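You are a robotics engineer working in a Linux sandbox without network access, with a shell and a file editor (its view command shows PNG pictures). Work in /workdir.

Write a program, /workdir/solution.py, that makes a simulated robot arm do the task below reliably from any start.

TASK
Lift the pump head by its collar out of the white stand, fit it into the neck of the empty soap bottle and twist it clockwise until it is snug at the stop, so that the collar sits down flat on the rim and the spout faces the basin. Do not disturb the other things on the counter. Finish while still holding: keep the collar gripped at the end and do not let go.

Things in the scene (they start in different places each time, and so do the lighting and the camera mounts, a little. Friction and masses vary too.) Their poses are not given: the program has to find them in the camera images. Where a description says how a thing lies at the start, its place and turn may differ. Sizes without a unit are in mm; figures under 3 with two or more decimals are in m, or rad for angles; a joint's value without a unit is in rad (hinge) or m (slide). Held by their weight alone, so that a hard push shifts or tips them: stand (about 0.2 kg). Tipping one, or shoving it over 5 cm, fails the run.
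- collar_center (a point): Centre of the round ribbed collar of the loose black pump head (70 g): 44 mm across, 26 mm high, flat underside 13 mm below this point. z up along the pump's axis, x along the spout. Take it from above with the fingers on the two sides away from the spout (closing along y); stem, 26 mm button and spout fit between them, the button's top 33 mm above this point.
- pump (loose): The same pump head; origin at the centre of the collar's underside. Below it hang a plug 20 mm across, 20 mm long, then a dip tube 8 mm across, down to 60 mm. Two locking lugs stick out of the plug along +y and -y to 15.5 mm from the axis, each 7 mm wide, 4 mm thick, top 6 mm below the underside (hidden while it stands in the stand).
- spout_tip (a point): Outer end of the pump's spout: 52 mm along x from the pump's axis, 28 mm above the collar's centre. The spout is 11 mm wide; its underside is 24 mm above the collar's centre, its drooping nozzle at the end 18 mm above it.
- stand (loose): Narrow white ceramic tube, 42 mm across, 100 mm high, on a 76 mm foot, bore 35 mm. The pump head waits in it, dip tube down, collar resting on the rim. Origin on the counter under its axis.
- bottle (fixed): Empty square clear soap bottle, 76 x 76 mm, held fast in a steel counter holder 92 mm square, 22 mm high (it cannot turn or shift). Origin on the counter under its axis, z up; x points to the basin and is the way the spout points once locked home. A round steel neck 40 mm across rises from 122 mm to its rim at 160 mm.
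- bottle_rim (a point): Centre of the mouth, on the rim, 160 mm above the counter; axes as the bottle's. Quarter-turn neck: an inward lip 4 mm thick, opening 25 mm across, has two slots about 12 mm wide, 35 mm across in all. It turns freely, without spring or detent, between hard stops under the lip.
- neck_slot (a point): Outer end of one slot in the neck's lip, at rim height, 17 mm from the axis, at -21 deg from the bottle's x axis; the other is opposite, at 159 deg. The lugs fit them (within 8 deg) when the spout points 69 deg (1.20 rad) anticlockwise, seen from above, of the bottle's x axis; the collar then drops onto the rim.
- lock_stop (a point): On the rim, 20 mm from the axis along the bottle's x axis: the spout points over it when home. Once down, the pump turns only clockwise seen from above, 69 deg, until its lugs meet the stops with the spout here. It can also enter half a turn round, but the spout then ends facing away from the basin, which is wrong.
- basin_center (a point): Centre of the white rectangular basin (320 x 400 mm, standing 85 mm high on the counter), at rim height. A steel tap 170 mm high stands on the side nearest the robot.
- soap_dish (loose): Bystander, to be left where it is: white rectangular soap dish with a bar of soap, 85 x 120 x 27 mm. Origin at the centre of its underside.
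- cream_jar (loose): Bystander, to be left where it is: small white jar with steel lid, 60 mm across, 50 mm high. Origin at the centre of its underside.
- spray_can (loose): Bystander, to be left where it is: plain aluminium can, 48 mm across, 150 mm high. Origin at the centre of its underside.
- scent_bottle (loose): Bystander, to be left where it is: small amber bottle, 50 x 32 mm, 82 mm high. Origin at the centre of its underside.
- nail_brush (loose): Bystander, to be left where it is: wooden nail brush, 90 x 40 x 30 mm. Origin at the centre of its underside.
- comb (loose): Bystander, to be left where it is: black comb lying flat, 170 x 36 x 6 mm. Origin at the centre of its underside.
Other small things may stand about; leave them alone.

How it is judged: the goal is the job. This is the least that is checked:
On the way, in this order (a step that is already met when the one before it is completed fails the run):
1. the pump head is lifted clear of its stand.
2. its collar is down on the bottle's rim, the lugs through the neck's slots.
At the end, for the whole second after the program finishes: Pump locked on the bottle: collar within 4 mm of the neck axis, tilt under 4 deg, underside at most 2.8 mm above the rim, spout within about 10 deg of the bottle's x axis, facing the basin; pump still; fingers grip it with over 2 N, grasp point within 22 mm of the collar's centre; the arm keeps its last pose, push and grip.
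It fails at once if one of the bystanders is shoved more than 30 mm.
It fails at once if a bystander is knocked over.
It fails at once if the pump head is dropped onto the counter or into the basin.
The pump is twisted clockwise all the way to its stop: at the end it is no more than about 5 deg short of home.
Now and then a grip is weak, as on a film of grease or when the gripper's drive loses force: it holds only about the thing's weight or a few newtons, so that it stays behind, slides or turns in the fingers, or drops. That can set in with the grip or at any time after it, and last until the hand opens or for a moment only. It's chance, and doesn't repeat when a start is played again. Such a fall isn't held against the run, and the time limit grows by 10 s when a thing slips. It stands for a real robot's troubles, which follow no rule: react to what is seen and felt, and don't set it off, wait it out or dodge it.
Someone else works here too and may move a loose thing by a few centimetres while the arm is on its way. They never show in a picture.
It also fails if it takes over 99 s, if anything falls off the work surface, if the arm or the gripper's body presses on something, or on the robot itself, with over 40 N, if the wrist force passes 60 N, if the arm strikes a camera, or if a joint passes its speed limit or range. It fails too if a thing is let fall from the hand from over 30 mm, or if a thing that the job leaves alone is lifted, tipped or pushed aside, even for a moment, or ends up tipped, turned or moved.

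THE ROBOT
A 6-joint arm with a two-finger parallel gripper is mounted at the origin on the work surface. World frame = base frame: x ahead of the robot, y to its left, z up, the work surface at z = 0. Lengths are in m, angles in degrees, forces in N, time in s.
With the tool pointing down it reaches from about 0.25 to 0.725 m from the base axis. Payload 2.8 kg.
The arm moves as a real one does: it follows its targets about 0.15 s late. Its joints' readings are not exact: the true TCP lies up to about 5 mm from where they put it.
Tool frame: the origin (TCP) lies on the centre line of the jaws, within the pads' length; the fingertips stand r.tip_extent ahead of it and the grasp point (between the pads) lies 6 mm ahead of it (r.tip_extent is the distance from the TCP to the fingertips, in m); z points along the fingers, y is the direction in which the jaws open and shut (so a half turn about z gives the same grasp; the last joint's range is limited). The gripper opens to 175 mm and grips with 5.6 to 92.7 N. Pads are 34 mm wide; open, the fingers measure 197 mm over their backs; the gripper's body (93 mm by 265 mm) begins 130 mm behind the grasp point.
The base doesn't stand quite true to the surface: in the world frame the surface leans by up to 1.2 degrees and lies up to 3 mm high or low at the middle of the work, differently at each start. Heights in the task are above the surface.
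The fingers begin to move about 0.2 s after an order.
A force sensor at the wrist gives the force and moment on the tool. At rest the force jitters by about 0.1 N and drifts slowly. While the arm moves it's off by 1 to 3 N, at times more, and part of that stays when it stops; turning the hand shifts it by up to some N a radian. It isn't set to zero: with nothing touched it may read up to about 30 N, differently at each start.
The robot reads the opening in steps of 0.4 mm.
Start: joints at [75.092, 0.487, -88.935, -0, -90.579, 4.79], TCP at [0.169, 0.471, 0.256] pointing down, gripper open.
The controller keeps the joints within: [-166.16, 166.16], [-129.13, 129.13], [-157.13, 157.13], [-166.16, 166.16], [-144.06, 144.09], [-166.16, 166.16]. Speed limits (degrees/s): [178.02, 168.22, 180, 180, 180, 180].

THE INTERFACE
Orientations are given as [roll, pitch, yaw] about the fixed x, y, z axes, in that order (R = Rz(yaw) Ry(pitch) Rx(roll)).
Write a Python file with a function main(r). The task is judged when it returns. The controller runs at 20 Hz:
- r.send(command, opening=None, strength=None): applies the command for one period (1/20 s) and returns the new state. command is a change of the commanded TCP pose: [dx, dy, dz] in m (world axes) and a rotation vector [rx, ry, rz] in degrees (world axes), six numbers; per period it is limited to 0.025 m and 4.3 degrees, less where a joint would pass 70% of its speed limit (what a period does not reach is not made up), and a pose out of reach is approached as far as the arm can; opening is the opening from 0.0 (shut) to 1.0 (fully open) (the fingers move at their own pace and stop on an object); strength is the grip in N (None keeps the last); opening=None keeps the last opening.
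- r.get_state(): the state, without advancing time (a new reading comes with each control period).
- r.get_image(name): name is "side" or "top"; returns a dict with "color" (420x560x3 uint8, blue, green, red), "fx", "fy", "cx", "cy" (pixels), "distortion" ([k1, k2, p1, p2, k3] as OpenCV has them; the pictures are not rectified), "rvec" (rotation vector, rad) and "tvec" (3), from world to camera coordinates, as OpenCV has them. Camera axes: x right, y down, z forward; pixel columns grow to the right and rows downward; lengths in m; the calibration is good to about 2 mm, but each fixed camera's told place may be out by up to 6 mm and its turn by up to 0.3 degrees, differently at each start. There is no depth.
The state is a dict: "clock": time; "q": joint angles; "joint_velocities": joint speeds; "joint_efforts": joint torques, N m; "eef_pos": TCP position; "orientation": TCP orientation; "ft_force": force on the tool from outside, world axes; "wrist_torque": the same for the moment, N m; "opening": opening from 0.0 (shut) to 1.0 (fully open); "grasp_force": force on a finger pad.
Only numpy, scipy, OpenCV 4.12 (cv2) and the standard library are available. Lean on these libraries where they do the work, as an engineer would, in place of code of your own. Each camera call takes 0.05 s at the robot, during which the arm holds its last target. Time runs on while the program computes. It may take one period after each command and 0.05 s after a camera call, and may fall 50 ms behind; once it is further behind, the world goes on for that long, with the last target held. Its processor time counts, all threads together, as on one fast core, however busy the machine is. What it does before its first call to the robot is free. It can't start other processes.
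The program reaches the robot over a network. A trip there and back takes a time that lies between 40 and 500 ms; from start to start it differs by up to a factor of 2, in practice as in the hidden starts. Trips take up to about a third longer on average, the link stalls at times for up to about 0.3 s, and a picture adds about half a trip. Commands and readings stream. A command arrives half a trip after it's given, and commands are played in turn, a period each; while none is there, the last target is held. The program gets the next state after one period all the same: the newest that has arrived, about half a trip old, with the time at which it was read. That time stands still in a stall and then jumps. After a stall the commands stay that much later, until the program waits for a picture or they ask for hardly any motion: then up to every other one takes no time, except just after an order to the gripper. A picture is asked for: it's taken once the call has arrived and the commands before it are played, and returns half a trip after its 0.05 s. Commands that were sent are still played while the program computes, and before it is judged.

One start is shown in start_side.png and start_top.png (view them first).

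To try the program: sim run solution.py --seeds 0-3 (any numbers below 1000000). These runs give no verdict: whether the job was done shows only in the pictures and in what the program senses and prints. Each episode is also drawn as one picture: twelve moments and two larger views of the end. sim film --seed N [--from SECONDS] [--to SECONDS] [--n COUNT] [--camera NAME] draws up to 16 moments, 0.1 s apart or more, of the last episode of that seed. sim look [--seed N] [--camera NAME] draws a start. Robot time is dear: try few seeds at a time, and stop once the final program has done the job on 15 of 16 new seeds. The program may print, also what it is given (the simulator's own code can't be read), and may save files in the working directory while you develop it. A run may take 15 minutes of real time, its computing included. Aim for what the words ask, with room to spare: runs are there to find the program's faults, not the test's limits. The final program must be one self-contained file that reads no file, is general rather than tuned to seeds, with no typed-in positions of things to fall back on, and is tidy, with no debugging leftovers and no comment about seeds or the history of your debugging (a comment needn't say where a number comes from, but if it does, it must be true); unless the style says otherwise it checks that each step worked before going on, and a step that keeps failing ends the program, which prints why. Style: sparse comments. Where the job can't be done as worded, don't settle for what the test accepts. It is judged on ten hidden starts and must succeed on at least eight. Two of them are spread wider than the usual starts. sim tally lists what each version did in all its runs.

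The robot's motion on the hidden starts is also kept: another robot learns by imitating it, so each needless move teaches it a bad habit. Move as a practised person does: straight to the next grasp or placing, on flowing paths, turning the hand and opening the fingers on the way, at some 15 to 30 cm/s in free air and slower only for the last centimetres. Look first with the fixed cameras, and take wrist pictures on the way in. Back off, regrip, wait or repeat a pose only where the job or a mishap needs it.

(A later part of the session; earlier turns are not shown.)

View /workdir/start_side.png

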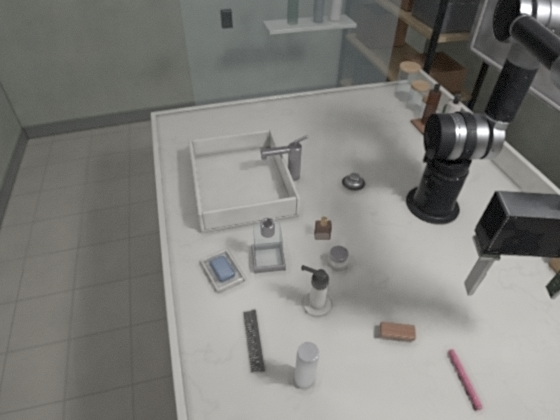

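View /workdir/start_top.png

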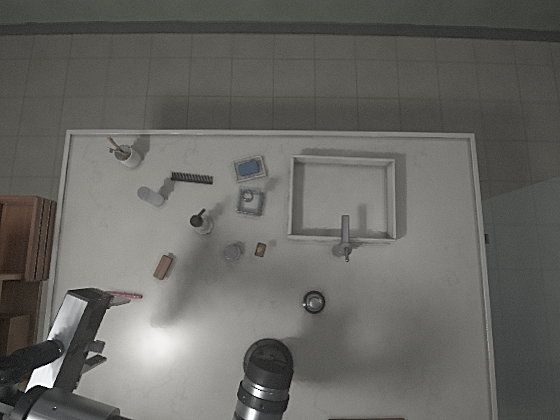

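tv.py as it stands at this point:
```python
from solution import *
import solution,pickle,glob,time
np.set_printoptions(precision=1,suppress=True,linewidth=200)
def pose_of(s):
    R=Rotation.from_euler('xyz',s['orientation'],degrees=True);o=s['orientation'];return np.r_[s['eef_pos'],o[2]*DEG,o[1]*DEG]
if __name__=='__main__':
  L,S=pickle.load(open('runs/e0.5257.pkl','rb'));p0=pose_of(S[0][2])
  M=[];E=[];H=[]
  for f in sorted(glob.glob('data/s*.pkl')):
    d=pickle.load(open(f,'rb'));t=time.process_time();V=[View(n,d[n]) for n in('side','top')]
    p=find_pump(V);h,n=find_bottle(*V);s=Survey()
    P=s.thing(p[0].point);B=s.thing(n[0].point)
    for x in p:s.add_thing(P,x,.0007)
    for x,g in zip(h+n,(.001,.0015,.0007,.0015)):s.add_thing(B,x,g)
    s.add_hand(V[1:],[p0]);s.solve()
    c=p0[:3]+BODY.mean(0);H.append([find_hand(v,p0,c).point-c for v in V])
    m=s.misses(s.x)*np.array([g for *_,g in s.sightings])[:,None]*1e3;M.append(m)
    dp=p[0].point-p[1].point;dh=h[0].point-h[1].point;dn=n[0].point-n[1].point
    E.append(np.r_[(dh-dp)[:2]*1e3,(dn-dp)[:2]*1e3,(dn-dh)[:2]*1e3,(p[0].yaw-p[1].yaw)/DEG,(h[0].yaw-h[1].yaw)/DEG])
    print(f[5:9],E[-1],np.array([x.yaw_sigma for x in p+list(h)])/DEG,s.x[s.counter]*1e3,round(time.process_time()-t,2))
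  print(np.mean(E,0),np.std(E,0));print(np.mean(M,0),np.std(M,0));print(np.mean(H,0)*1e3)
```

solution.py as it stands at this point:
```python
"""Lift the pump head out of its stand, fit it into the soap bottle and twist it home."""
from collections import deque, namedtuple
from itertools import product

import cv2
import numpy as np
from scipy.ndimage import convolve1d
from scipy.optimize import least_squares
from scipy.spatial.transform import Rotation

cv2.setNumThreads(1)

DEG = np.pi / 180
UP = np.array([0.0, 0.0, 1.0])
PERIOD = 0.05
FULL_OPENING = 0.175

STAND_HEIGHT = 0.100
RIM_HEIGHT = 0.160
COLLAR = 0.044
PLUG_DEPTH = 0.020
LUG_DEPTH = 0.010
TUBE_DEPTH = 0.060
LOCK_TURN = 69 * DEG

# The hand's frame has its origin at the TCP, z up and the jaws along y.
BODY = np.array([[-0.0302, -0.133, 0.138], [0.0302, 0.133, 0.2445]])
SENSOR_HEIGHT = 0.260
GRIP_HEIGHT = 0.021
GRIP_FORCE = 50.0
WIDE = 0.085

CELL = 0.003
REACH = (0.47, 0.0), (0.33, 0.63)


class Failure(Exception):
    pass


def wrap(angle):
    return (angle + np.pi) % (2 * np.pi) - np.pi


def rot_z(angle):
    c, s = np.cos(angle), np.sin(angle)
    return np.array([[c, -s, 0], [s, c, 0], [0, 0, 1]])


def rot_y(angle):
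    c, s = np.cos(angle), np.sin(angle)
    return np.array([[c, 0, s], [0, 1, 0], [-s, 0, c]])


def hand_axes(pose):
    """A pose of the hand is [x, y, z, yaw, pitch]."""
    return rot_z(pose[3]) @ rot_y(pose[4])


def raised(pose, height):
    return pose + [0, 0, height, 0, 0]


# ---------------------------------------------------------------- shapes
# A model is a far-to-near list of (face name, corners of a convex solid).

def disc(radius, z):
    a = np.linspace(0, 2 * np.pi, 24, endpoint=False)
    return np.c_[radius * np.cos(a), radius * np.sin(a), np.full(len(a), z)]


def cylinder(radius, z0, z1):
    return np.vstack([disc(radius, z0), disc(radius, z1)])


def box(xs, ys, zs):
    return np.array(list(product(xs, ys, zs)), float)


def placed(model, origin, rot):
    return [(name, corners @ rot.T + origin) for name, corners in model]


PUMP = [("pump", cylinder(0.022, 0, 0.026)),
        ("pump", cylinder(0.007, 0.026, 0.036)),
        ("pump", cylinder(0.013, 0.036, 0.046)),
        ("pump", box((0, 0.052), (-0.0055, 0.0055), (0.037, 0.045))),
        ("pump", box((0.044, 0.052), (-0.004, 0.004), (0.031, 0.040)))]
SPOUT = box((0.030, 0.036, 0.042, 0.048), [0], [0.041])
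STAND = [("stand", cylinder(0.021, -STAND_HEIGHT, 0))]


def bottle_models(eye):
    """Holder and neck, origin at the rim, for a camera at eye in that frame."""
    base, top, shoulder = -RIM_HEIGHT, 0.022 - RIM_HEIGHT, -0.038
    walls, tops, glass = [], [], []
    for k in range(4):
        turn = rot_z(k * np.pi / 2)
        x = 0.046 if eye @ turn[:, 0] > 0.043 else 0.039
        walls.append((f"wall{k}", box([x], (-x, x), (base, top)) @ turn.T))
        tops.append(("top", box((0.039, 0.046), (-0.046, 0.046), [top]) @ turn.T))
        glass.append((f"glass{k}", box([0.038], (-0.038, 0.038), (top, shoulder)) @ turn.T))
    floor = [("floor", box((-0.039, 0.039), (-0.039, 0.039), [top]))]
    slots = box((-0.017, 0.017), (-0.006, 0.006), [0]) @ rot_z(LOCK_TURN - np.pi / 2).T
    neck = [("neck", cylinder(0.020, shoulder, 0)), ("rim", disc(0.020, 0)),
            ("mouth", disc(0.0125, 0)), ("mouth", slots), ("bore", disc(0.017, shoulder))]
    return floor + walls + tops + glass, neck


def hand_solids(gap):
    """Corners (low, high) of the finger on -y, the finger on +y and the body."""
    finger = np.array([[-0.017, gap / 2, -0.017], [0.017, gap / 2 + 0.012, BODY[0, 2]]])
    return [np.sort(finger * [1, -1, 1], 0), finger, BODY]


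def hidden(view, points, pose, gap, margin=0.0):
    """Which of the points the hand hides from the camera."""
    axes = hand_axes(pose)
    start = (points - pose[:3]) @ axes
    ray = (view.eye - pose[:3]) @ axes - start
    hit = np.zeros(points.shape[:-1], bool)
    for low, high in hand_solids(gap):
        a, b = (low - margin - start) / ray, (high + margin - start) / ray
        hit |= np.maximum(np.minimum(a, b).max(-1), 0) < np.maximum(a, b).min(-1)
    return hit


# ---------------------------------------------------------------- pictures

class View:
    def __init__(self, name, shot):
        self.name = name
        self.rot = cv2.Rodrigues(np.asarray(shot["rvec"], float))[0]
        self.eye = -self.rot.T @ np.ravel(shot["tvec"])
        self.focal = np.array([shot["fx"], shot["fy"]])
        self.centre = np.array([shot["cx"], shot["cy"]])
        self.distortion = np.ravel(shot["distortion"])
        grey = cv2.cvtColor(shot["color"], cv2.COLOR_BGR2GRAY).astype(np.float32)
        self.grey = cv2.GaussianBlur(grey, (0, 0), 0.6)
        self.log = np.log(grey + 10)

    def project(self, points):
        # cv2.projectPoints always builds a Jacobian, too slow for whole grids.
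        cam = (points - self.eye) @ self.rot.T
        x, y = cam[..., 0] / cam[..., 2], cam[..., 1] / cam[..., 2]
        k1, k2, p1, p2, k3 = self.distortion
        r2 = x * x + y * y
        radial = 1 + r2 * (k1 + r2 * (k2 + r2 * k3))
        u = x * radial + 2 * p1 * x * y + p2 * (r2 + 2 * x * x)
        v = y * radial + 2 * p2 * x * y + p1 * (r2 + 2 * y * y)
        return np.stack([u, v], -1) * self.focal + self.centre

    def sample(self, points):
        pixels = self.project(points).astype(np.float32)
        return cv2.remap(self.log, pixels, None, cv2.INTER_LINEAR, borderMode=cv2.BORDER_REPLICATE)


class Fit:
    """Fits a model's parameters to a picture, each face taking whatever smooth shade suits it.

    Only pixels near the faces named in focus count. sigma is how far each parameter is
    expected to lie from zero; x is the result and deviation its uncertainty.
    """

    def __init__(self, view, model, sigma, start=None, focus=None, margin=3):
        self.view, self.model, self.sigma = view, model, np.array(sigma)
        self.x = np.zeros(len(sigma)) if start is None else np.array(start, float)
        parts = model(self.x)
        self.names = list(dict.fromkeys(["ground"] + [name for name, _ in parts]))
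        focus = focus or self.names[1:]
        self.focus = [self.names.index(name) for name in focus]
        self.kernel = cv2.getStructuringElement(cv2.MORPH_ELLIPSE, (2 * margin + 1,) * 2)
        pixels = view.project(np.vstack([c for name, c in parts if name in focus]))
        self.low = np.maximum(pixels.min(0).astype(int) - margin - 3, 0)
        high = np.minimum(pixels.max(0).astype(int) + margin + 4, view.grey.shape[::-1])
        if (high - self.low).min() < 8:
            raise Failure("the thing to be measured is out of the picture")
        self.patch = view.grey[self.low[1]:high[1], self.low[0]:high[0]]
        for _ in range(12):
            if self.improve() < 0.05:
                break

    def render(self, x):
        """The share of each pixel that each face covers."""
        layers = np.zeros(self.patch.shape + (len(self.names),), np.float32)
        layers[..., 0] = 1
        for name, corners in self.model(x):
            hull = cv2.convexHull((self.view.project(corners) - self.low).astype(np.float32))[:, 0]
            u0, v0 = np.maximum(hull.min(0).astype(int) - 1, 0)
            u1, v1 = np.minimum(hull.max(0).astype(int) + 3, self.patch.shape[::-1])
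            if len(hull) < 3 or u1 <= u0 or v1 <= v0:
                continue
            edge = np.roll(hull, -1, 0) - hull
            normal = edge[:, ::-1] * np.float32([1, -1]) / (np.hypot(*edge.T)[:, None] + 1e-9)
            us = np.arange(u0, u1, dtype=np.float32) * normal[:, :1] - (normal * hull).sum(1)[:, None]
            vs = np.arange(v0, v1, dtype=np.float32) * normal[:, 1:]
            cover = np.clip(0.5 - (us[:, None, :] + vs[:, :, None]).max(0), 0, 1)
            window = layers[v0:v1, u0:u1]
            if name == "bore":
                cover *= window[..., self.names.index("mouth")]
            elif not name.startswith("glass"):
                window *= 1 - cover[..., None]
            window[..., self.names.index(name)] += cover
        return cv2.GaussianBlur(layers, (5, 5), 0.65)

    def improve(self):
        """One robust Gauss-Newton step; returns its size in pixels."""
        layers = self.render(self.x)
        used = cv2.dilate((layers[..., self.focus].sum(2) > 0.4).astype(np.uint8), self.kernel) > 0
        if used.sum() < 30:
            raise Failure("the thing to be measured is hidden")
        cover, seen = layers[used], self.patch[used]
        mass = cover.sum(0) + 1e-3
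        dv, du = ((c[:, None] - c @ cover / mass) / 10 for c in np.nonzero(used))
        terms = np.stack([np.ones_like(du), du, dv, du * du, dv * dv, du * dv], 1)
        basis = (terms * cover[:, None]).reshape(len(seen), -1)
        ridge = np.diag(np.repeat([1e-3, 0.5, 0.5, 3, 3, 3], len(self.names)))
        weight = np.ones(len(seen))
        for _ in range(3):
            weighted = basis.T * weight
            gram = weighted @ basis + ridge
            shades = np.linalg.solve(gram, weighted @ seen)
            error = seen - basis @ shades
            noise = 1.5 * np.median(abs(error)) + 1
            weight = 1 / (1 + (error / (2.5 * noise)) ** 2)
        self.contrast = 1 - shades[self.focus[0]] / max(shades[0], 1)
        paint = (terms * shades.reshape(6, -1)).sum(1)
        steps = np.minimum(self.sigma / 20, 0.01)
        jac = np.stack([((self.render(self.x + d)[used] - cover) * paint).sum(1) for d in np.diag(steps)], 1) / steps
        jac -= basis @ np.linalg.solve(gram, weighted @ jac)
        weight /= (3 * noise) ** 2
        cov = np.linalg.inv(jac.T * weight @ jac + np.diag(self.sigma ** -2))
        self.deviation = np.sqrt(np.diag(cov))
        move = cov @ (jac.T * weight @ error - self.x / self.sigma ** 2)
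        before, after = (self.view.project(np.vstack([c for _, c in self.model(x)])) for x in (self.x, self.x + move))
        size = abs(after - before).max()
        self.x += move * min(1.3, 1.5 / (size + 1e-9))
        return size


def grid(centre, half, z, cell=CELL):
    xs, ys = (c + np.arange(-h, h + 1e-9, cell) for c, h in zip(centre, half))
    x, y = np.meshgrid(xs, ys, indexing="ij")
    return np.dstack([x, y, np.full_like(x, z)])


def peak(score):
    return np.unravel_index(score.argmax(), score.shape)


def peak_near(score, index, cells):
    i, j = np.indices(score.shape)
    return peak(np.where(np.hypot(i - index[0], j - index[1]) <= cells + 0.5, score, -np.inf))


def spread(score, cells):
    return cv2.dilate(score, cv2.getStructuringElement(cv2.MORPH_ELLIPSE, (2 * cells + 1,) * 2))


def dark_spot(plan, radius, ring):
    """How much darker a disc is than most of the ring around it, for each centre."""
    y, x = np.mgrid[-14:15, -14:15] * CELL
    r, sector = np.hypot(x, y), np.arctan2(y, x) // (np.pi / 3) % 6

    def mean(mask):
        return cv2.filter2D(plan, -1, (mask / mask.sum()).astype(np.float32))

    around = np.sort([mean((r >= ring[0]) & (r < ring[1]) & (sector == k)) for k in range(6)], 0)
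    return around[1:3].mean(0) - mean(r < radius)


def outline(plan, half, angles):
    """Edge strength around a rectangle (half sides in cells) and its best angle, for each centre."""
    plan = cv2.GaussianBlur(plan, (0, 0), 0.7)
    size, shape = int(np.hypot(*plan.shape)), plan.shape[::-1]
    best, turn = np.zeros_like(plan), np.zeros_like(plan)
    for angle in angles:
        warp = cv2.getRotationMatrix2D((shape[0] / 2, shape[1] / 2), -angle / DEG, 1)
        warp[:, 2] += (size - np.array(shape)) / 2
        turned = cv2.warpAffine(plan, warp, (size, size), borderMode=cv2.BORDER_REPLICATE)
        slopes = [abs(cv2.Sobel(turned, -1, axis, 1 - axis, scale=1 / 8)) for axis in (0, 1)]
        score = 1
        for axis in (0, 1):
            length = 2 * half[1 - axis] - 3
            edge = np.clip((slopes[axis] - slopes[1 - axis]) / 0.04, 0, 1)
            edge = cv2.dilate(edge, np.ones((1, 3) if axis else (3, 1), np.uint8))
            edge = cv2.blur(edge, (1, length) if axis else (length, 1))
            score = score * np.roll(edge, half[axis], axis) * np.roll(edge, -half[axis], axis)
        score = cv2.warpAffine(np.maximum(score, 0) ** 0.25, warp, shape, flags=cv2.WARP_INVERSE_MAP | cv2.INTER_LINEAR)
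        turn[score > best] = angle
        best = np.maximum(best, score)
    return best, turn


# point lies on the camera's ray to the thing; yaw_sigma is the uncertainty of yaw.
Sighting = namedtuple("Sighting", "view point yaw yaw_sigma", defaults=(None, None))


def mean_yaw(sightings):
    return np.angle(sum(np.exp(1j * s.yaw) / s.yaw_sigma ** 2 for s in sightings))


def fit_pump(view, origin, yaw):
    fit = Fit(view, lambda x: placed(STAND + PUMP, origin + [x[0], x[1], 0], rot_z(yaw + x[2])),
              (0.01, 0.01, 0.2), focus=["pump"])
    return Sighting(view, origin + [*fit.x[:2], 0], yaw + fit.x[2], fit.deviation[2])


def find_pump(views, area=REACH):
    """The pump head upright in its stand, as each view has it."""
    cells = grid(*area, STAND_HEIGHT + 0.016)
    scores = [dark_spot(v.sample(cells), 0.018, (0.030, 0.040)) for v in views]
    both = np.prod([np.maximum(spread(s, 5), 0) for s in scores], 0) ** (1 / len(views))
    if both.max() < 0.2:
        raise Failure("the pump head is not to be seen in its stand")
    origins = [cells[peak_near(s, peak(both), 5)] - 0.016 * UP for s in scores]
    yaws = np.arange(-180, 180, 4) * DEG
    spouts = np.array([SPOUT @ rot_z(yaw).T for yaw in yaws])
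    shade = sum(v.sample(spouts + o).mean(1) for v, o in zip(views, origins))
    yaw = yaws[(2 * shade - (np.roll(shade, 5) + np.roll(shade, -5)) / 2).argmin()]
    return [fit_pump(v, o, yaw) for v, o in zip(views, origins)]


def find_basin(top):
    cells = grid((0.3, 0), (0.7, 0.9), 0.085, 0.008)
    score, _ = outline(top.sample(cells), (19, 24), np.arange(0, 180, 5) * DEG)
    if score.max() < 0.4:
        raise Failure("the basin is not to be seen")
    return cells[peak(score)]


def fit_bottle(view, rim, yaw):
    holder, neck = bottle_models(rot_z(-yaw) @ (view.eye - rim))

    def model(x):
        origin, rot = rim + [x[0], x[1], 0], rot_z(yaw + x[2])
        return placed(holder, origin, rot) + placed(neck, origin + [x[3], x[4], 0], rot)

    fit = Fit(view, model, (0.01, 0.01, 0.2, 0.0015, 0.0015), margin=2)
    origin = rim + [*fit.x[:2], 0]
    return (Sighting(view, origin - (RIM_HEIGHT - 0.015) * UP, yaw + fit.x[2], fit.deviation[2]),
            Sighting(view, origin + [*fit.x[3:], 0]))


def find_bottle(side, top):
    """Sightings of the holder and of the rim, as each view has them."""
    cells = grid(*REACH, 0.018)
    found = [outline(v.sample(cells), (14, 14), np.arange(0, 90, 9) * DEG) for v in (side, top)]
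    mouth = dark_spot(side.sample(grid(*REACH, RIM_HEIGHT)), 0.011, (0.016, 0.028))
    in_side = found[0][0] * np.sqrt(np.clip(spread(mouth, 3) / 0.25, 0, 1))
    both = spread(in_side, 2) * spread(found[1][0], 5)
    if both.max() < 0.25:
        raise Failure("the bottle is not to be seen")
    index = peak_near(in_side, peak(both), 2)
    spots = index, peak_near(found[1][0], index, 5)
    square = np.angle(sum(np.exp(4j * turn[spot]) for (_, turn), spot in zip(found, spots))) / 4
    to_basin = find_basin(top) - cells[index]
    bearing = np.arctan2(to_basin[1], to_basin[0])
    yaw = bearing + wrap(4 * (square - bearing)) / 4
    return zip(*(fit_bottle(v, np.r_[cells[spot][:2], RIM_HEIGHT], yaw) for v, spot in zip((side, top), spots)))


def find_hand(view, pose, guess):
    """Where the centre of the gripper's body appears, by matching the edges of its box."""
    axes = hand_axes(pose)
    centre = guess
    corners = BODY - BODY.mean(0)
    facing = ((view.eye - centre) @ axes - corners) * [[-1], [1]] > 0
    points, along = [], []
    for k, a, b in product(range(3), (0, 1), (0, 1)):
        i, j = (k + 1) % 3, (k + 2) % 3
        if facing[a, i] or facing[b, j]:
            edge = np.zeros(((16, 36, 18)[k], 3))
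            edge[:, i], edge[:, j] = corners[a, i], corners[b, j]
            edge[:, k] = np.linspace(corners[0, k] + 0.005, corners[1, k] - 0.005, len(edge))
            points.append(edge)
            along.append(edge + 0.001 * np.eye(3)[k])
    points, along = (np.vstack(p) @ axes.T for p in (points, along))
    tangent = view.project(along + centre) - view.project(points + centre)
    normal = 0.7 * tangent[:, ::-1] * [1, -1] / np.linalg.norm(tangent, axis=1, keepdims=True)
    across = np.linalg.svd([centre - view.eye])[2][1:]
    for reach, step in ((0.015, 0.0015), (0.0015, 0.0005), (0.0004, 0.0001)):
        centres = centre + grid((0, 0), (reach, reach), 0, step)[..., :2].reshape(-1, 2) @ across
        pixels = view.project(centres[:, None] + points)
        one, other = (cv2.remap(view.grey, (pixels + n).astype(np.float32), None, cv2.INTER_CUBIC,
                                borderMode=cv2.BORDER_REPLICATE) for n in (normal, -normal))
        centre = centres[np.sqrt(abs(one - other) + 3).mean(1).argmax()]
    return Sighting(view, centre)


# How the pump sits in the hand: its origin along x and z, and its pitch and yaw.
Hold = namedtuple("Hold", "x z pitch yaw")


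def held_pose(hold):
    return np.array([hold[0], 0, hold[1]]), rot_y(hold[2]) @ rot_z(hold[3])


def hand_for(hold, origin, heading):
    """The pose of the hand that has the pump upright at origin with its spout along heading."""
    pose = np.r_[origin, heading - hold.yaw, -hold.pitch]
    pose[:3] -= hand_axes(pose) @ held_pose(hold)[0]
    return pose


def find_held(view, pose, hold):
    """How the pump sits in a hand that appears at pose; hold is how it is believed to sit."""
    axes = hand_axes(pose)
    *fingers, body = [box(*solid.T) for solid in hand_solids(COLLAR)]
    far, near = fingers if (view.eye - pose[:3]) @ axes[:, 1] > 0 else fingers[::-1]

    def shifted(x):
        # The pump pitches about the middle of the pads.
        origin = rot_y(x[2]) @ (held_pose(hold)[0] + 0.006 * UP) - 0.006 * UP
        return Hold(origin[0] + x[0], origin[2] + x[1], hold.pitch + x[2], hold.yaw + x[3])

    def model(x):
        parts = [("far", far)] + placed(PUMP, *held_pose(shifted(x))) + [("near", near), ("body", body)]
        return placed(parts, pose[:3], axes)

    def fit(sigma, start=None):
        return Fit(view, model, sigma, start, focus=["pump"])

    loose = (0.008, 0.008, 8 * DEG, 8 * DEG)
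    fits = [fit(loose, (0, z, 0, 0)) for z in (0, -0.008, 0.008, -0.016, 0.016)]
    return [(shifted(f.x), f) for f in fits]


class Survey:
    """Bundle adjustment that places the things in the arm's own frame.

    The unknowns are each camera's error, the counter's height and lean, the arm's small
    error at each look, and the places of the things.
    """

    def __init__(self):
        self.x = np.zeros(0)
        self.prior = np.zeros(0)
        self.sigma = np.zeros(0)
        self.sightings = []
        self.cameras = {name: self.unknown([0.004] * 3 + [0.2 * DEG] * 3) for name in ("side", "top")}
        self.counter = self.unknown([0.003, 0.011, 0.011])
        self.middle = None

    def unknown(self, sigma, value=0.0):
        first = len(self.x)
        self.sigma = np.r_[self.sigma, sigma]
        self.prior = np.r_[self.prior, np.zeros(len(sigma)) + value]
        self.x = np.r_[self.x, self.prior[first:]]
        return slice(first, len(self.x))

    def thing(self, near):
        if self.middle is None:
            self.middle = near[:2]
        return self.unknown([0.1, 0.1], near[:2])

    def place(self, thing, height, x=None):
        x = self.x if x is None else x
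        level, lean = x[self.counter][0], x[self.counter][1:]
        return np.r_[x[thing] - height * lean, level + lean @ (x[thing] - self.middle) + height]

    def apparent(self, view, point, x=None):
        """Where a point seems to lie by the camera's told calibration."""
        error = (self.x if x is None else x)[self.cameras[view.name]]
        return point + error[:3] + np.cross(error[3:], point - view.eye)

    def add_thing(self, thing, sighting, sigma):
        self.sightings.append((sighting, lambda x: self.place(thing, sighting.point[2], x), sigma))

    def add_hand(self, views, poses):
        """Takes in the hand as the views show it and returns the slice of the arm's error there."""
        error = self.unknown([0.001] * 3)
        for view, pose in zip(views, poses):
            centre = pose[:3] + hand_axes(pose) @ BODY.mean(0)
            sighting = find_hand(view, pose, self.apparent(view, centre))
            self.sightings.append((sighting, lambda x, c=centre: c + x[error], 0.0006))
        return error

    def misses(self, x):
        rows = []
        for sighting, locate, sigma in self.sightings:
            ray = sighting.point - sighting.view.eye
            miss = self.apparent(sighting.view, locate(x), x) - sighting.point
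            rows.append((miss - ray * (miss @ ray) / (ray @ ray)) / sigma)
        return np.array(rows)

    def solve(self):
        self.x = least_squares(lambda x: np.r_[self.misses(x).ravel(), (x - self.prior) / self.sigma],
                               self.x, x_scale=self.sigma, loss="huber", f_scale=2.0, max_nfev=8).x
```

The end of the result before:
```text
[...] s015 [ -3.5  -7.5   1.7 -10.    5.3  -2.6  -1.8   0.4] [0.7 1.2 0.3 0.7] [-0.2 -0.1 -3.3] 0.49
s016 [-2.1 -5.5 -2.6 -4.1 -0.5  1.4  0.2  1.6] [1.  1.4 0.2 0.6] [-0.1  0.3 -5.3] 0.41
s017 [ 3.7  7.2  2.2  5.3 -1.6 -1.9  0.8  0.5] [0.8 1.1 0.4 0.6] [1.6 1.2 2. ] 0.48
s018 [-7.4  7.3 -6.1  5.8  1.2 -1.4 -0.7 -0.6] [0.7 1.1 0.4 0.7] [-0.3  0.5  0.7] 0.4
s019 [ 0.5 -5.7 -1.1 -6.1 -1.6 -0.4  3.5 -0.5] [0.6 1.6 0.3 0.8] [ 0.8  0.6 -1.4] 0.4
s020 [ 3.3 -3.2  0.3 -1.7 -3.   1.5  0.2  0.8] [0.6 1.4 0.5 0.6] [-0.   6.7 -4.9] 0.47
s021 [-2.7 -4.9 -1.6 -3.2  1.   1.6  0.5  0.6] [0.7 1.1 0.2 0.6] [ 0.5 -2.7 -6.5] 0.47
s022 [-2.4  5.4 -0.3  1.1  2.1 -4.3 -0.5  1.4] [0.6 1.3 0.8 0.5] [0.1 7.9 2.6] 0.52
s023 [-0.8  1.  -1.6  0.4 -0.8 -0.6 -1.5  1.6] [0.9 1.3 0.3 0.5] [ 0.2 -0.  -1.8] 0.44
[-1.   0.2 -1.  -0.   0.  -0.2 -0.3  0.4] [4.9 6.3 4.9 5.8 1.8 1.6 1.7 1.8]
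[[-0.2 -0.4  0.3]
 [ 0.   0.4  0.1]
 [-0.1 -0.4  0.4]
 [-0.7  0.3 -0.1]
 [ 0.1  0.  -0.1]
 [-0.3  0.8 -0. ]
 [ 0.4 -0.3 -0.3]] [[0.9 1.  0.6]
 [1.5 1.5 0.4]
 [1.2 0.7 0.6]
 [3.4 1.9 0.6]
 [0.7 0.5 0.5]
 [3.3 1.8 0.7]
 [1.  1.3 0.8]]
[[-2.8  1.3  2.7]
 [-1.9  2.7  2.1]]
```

```bash
cd /workdir; cat > ov.py <<'E'
from solution import *
def overlay(view,parts,c,n=44,k=7,gain=2.5):
    u=view.project(c).round();g=cv2.getRectSubPix(np.exp(view.log)-10,(n+1,n+1),tuple(u));g=(g-np.median(g))*gain+150
    im=cv2.cvtColor(cv2.resize(np.clip(g,0,255).astype(np.uint8),None,fx=k,fy=k,interpolation=cv2.INTER_CUBIC),8)
    for name,p in parts:
        h=cv2.convexHull((((view.project(p)-u+n/2+.5)*k-.5)*16).astype(np.int32));cv2.polylines(im,[h],True,(0,0,255),1,cv2.LINE_AA,4)
    return im
if __name__=='__main__':
  import pickle,glob
  A=[];B=[]
  for f in sorted(glob.glob('data/s*.pkl')):
    d=pickle.load(open(f,'rb'));V=[View(n,d[n]) for n in('side','top')]
    h,n=find_bottle(*V)
    for i,X in enumerate((A,B)):
        ho,ne=bottle_models(UP);R=rot_z(h[i].yaw)
        X.append(overlay(V[i],placed([('',box((-.046,.046),(-.046,.046),[.007]))]+ho[:0],h[i].point,R)+placed(ne[1:3],n[i].point,R),n[i].point-.08*UP,*((62,5,1.5),(44,7))[i]))
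  for n,X in(('A',A),('B',B)):cv2.imwrite(n+'.png',np.vstack([np.hstack(X[i:i+6]) for i in range(0,24,6)]))
E
OPENBLAS_NUM_THREADS=1 python3 ov.py
```

View /workdir/A.png

View /workdir/B.png

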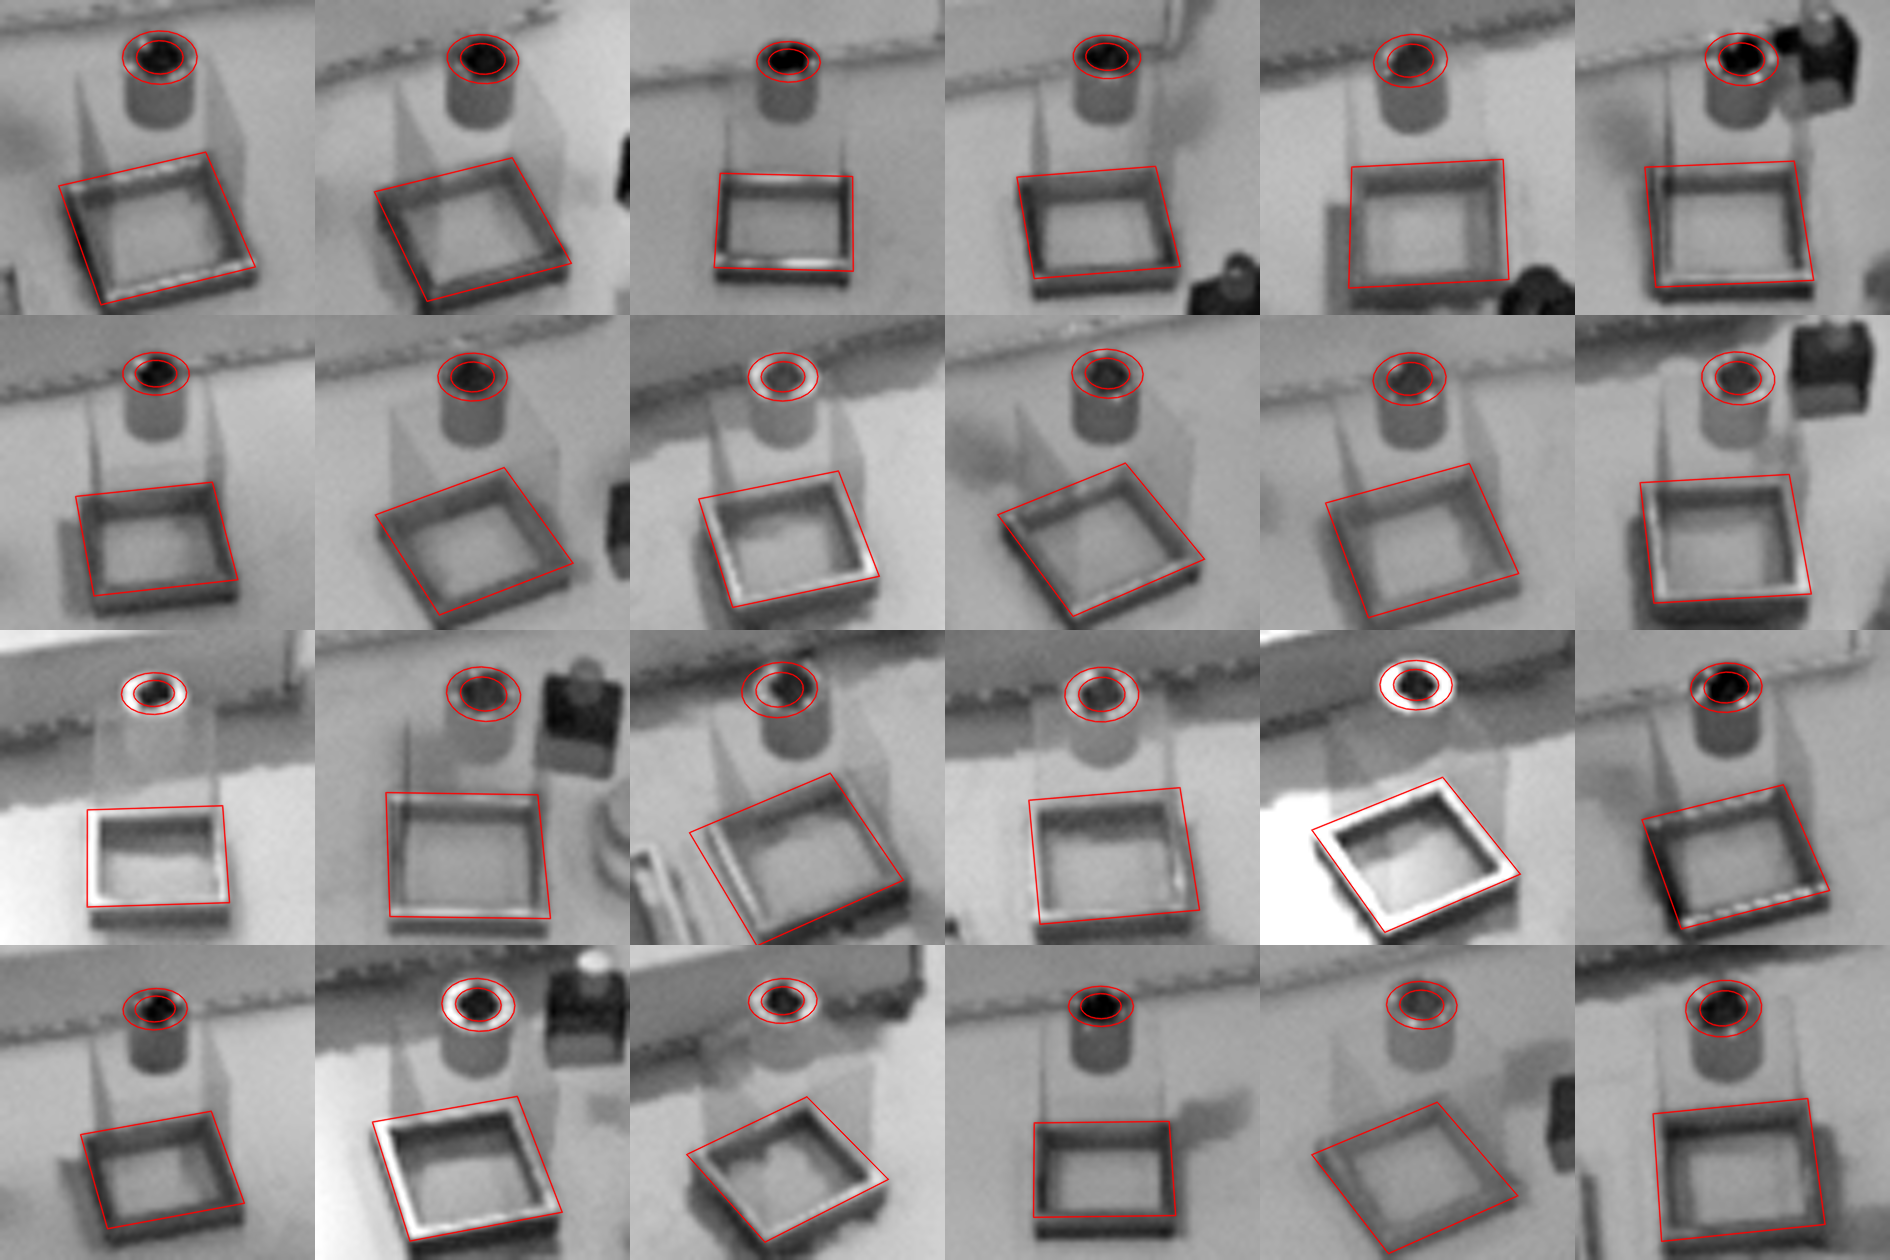

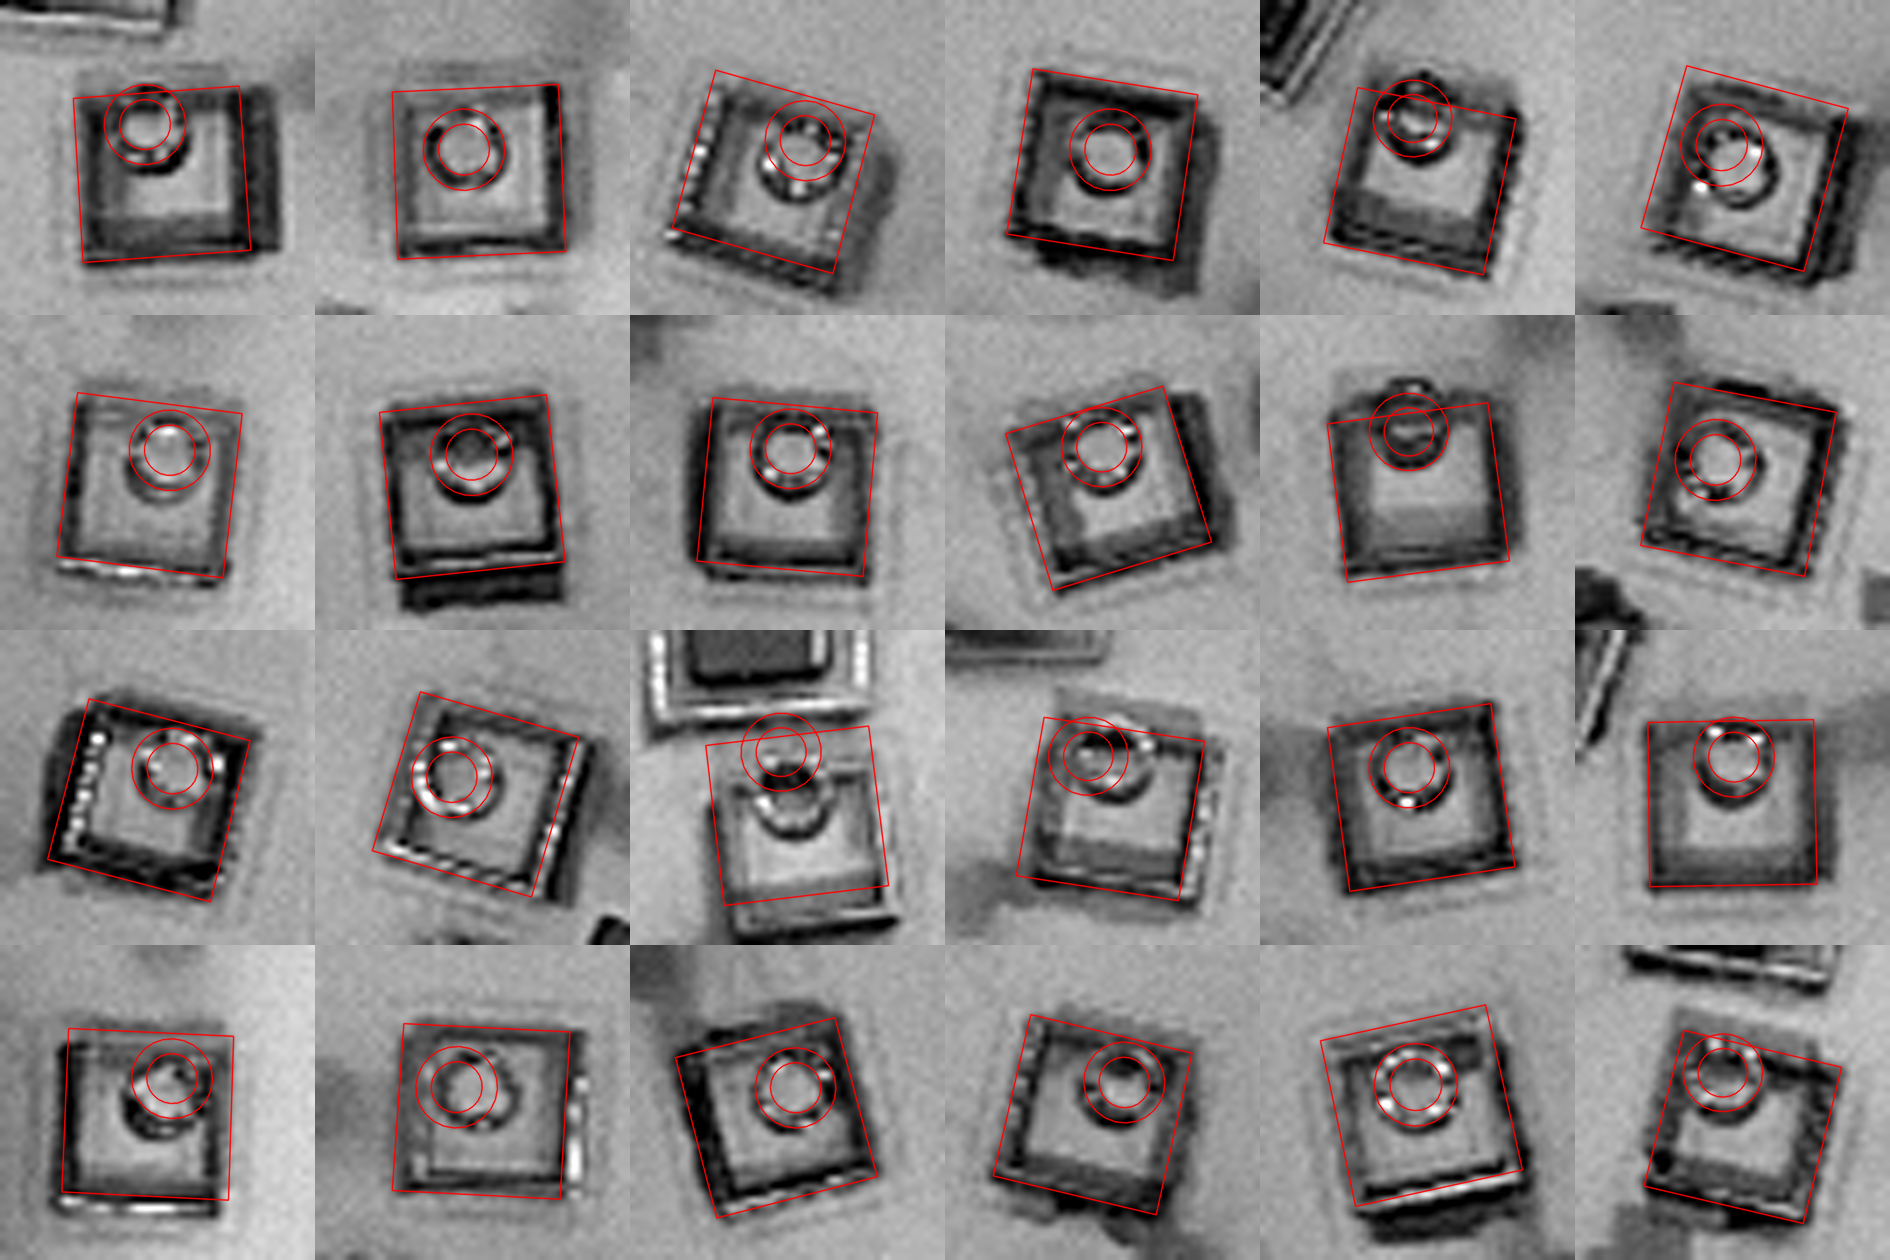

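```bash
cd /workdir; python3 - <<'E'
s=open('solution.py').read()
s=s.replace('''    expected to lie from zero; x is the result and deviation its uncertainty.
    """

    def __init__(self, view, model, sigma, start=None, focus=None, margin=3):''','''    expected to lie from zero; x is the result and deviation its uncertainty. The first two
    parameters shift the model, and are first scanned over scan pixels.
    """

    def __init__(self, view, model, sigma, start=None, focus=None, margin=3, scan=0):''')
s=s.replace('''        self.kernel = cv2.getStructuringElement(cv2.MORPH_ELLIPSE, (2 * margin + 1,) * 2)
''','''        self.margin = margin
''')
s=s.replace("- margin - 3, 0)","- margin - scan - 3, 0)").replace("+ margin + 4,","+ margin + scan + 4,")
s=s.replace('''        for _ in range(12):
            if self.imp''','''        if scan:
            self.scan(scan)
        for _ in range(12):
            if self.imp''')
a=s.index("    def improve(self)");b=s.index("        weight = np.ones(len(seen))")
s=s[:a]+'''    def design(self, margin):
        """The pixels in use, their face shares, and the linear model of their shades."""
        layers = self.render(self.x)
        used = spread(layers[..., self.focus].sum(2), margin) > 0.4
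        if used.sum() < 30:
            raise Failure("the thing to be measured is hidden")
        cover = layers[used]
        mass = cover.sum(0) + 1e-3
        dv, du = ((c[:, None] - c @ cover / mass) / 10 for c in np.nonzero(used))
        terms = np.stack([np.ones_like(du), du, dv, du * du, dv * dv, du * dv], 1)
        ridge = np.diag(np.repeat([1e-3, 0.5, 0.5, 3, 3, 3], len(self.names)))
        return used, cover, terms, (terms * cover[:, None]).reshape(len(cover), -1), ridge

    def pixels(self, x):
        return self.view.project(np.vstack([corners for _, corners in self.model(x)]))

    def scan(self, reach):
        used, _, _, basis, ridge = self.design(self.margin + 2)
        shifts = grid((0, 0), (reach, reach), 0, 0.5)[..., :2].reshape(-1, 2)
        pixels = (np.argwhere(used)[:, None, ::-1] + self.low + shifts).astype(np.float32)
        seen = cv2.remap(self.view.grey, pixels, None, cv2.INTER_CUBIC, borderMode=cv2.BORDER_REPLICATE)
        error = seen - basis @ np.linalg.solve(basis.T @ basis + ridge, basis.T @ seen)
        shift = shifts[np.log1p((error / 4) ** 2).sum(0).argmin()]
        rates = [(self.pixels(self.x + d) - self.pixels(self.x)).mean(0) for d in 0.001 * np.eye(len(self.x))[:2]]
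        self.x[:2] += 0.001 * np.linalg.solve(np.transpose(rates), shift)

    def improve(self):
        """One robust Gauss-Newton step; returns its size in pixels."""
        used, cover, terms, basis, ridge = self.design(self.margin)
        seen = self.patch[used]
'''+s[b:]
s=s.replace('''        before, after = (self.view.project(np.vstack([c for _, c in self.model(x)])) for x in (self.x, self.x + move))
        size = abs(after - before).max()
''','''        size = abs(self.pixels(self.x + move) - self.pixels(self.x)).max()
''')
s=s.replace("0.0015, 0.0015), margin=2)","0.0015, 0.0015), margin=2, scan=4)")
s=s.replace('def find_bottle(side, top):\n    """Sightings of the holder and of the rim, as each view has them."""','def find_bottle(side, top, parallax):\n    """The holder and the rim as each view has them; parallax is roughly how the views differ."""')
s=s.replace('''    return zip(*(fit_bottle(v, np.r_[cells[spot][:2], RIM_HEIGHT], yaw) for v, spot in zip((side, top), spots)))
''','''    holder, rim = fit_bottle(side, np.r_[cells[index][:2], RIM_HEIGHT], yaw)
    return zip((holder, rim), fit_bottle(top, rim.point + parallax, holder.yaw))
''')
open('solution.py','w').write(s)
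E
sed -i 's/h,n=find_bottle(\*V)/p=find_pump(V);h,n=find_bottle(*V,p[1].point-p[0].point)/; s/p=find_pump(V);p=find/p=find/' tv.py ov.py; export OPENBLAS_NUM_THREADS=1; python3 ov.py; python3 tv.py
```

View /workdir/B.png

```text
s000 [ 3.5 11.1  1.7  8.3 -1.8 -2.8  3.   0. ] [0.8 1.2 0.3 0.7] [ 0.6 -0.4  3. ] 0.45
s001 [-2.7 -3.6 -2.5 -2.2  0.2  1.4 -2.2 -0. ] [0.8 1.5 0.4 0.6] [ 0.7 -1.6 -1.9] 0.39
s002 [ 3.4 11.8  3.3 13.3 -0.1  1.5  0.3 -0.7] [1.  1.2 0.3 0.8] [-1.1 -0.7  9.7] 0.48
s003 [ 1.  -0.2  0.6  0.1 -0.3  0.4 -3.1 -1. ] [0.8 1.  0.3 0.6] [-0.9  6.4 -5.4] 0.38
s004 [ 5.   2.3  2.8  1.8 -2.2 -0.5  1.2 -0.4] [0.8 1.3 0.1 0.6] [-0.5  0.1  0.7] 0.49
s005 [ 2.9  6.   2.4  4.7 -0.4 -1.3  0.6 -1.9] [0.7 1.1 0.3 0.6] [ 0.9  1.6 10.1] 0.42
s006 [-3.8 -1.1 -2.9 -1.   0.9  0.1 -2.7  0.2] [0.7 1.1 0.3 0.6] [-0.4  0.3 -0. ] 0.4
s007 [ 1.2  3.6  0.3  3.2 -0.9 -0.4 -1.6 -0.3] [0.8 1.3 0.3 0.5] [1.  1.2 8.2] 0.4
s008 [ 1.4 -2.1  1.4 -1.4 -0.   0.7 -1.1 -1.2] [1.2 1.4 0.3 0.7] [ 0.6  0.4 -1.4] 0.38
s009 [ 0.4  7.9  1.3  7.   0.8 -0.9  0.  -0. ] [1.7 1.1 0.3 0.8] [-1.4 -2.3  2.6] 0.5
s010 [ 4.   7.5  3.4  7.4 -0.6 -0.1  1.4 -0.6] [0.6 1.2 0.4 0.6] [-0.6 -3.2  5.4] 0.43
s011 [11.3  7.2  7.5  5.8 -3.8 -1.5  0.  -0.6] [0.6 1.7 0.4 0.7] [-1.   2.8  2. ] 0.4
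s012 [  4.8  -9.9   4.  -10.8  -0.8  -0.9  -1.6  -0.1] [0.7 1.7 0.4 0.6] [-0.1  2.1 -9.7] 0.46
s013 [ 4.3  1.   1.3  0.6 -3.  -0.4  1.2  1.2] [0.8 0.9 0.4 0.4] [ 0.5  1.6 -0.4] 0.51
s014 [-2.1 -3.7 -4.1 -2.9 -2.   0.8 -2.4  1. ] [0.8 1.3 0.3 0.5] [ 0.3  1.2 -1.2] 0.43
s015 [ 0.6  1.5  0.3  1.4 -0.4 -0.1 -1.8  1.9] [0.7 1.2 0.4 0.6] [-0.5 -0.9  1.9] 0.4
s016 [-2.  -5.5 -2.5 -4.2 -0.5  1.3  0.2  1.6] [1.  1.4 0.2 0.6] [-0.1  0.1 -5.5] 0.41
s017 [ 3.5  4.8  2.1  4.7 -1.5 -0.2  0.8 -0.7] [0.8 1.1 0.3 0.7] [1.5 0.8 1.3] 0.4
s018 [ 0.9  1.5  0.8  2.9 -0.1  1.4 -0.7 -0.4] [0.7 1.1 0.4 0.6] [-0.3  0.6  1.2] 0.49
s019 [ 0.7  3.1 -0.2  2.6 -0.8 -0.5  3.5  1. ] [0.6 1.6 0.3 0.8] [ 0.7  0.6 -1.1] 0.41
s020 [ 3.2 -3.2  0.4 -3.3 -2.8 -0.   0.2  1. ] [0.6 1.4 0.5 0.6] [ 0.1  5.7 -6.5] 0.51
s021 [-3.8 -5.  -1.6 -3.5  2.2  1.6  0.5  0. ] [0.7 1.1 0.3 0.5] [ 0.5 -2.7 -6.5] 0.38
s022 [-14.2  -1.7 -12.5   0.1   1.6   1.7  -0.5  -0.3] [0.6 1.3 0.4 0.7] [ -1.1  -5.  -12.3] 0.43
s023 [-1.3  1.2 -1.7  0.2 -0.4 -1.  -1.5  1.7] [0.9 1.3 0.3 0.5] [ 0.3 -0.8 -0.9] 0.4
[ 0.9  1.4  0.2  1.5 -0.7  0.  -0.3  0.1] [4.6 5.3 3.7 4.9 1.4 1.1 1.7 0.9]
[[-0.  -0.1  0.1]
 [-0.   0.2  0. ]
 [-0.5 -0.3  0.4]
 [ 0.4  0.9  0.1]
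 [ 0.1 -0.2  0.2]
 [ 0.3  1.1  0.1]
 [ 0.4 -0.3 -0.3]] [[0.9 0.9 0.5]
 [1.3 1.7 0.4]
 [1.1 0.5 0.5]
 [2.5 1.7 0.4]
 [0.5 0.3 0.3]
 [2.3 1.7 0.4]
 [1.1 1.3 0.8]]
[[-2.8  1.3  2.7]
 [-1.9  2.7  2.1]]
```

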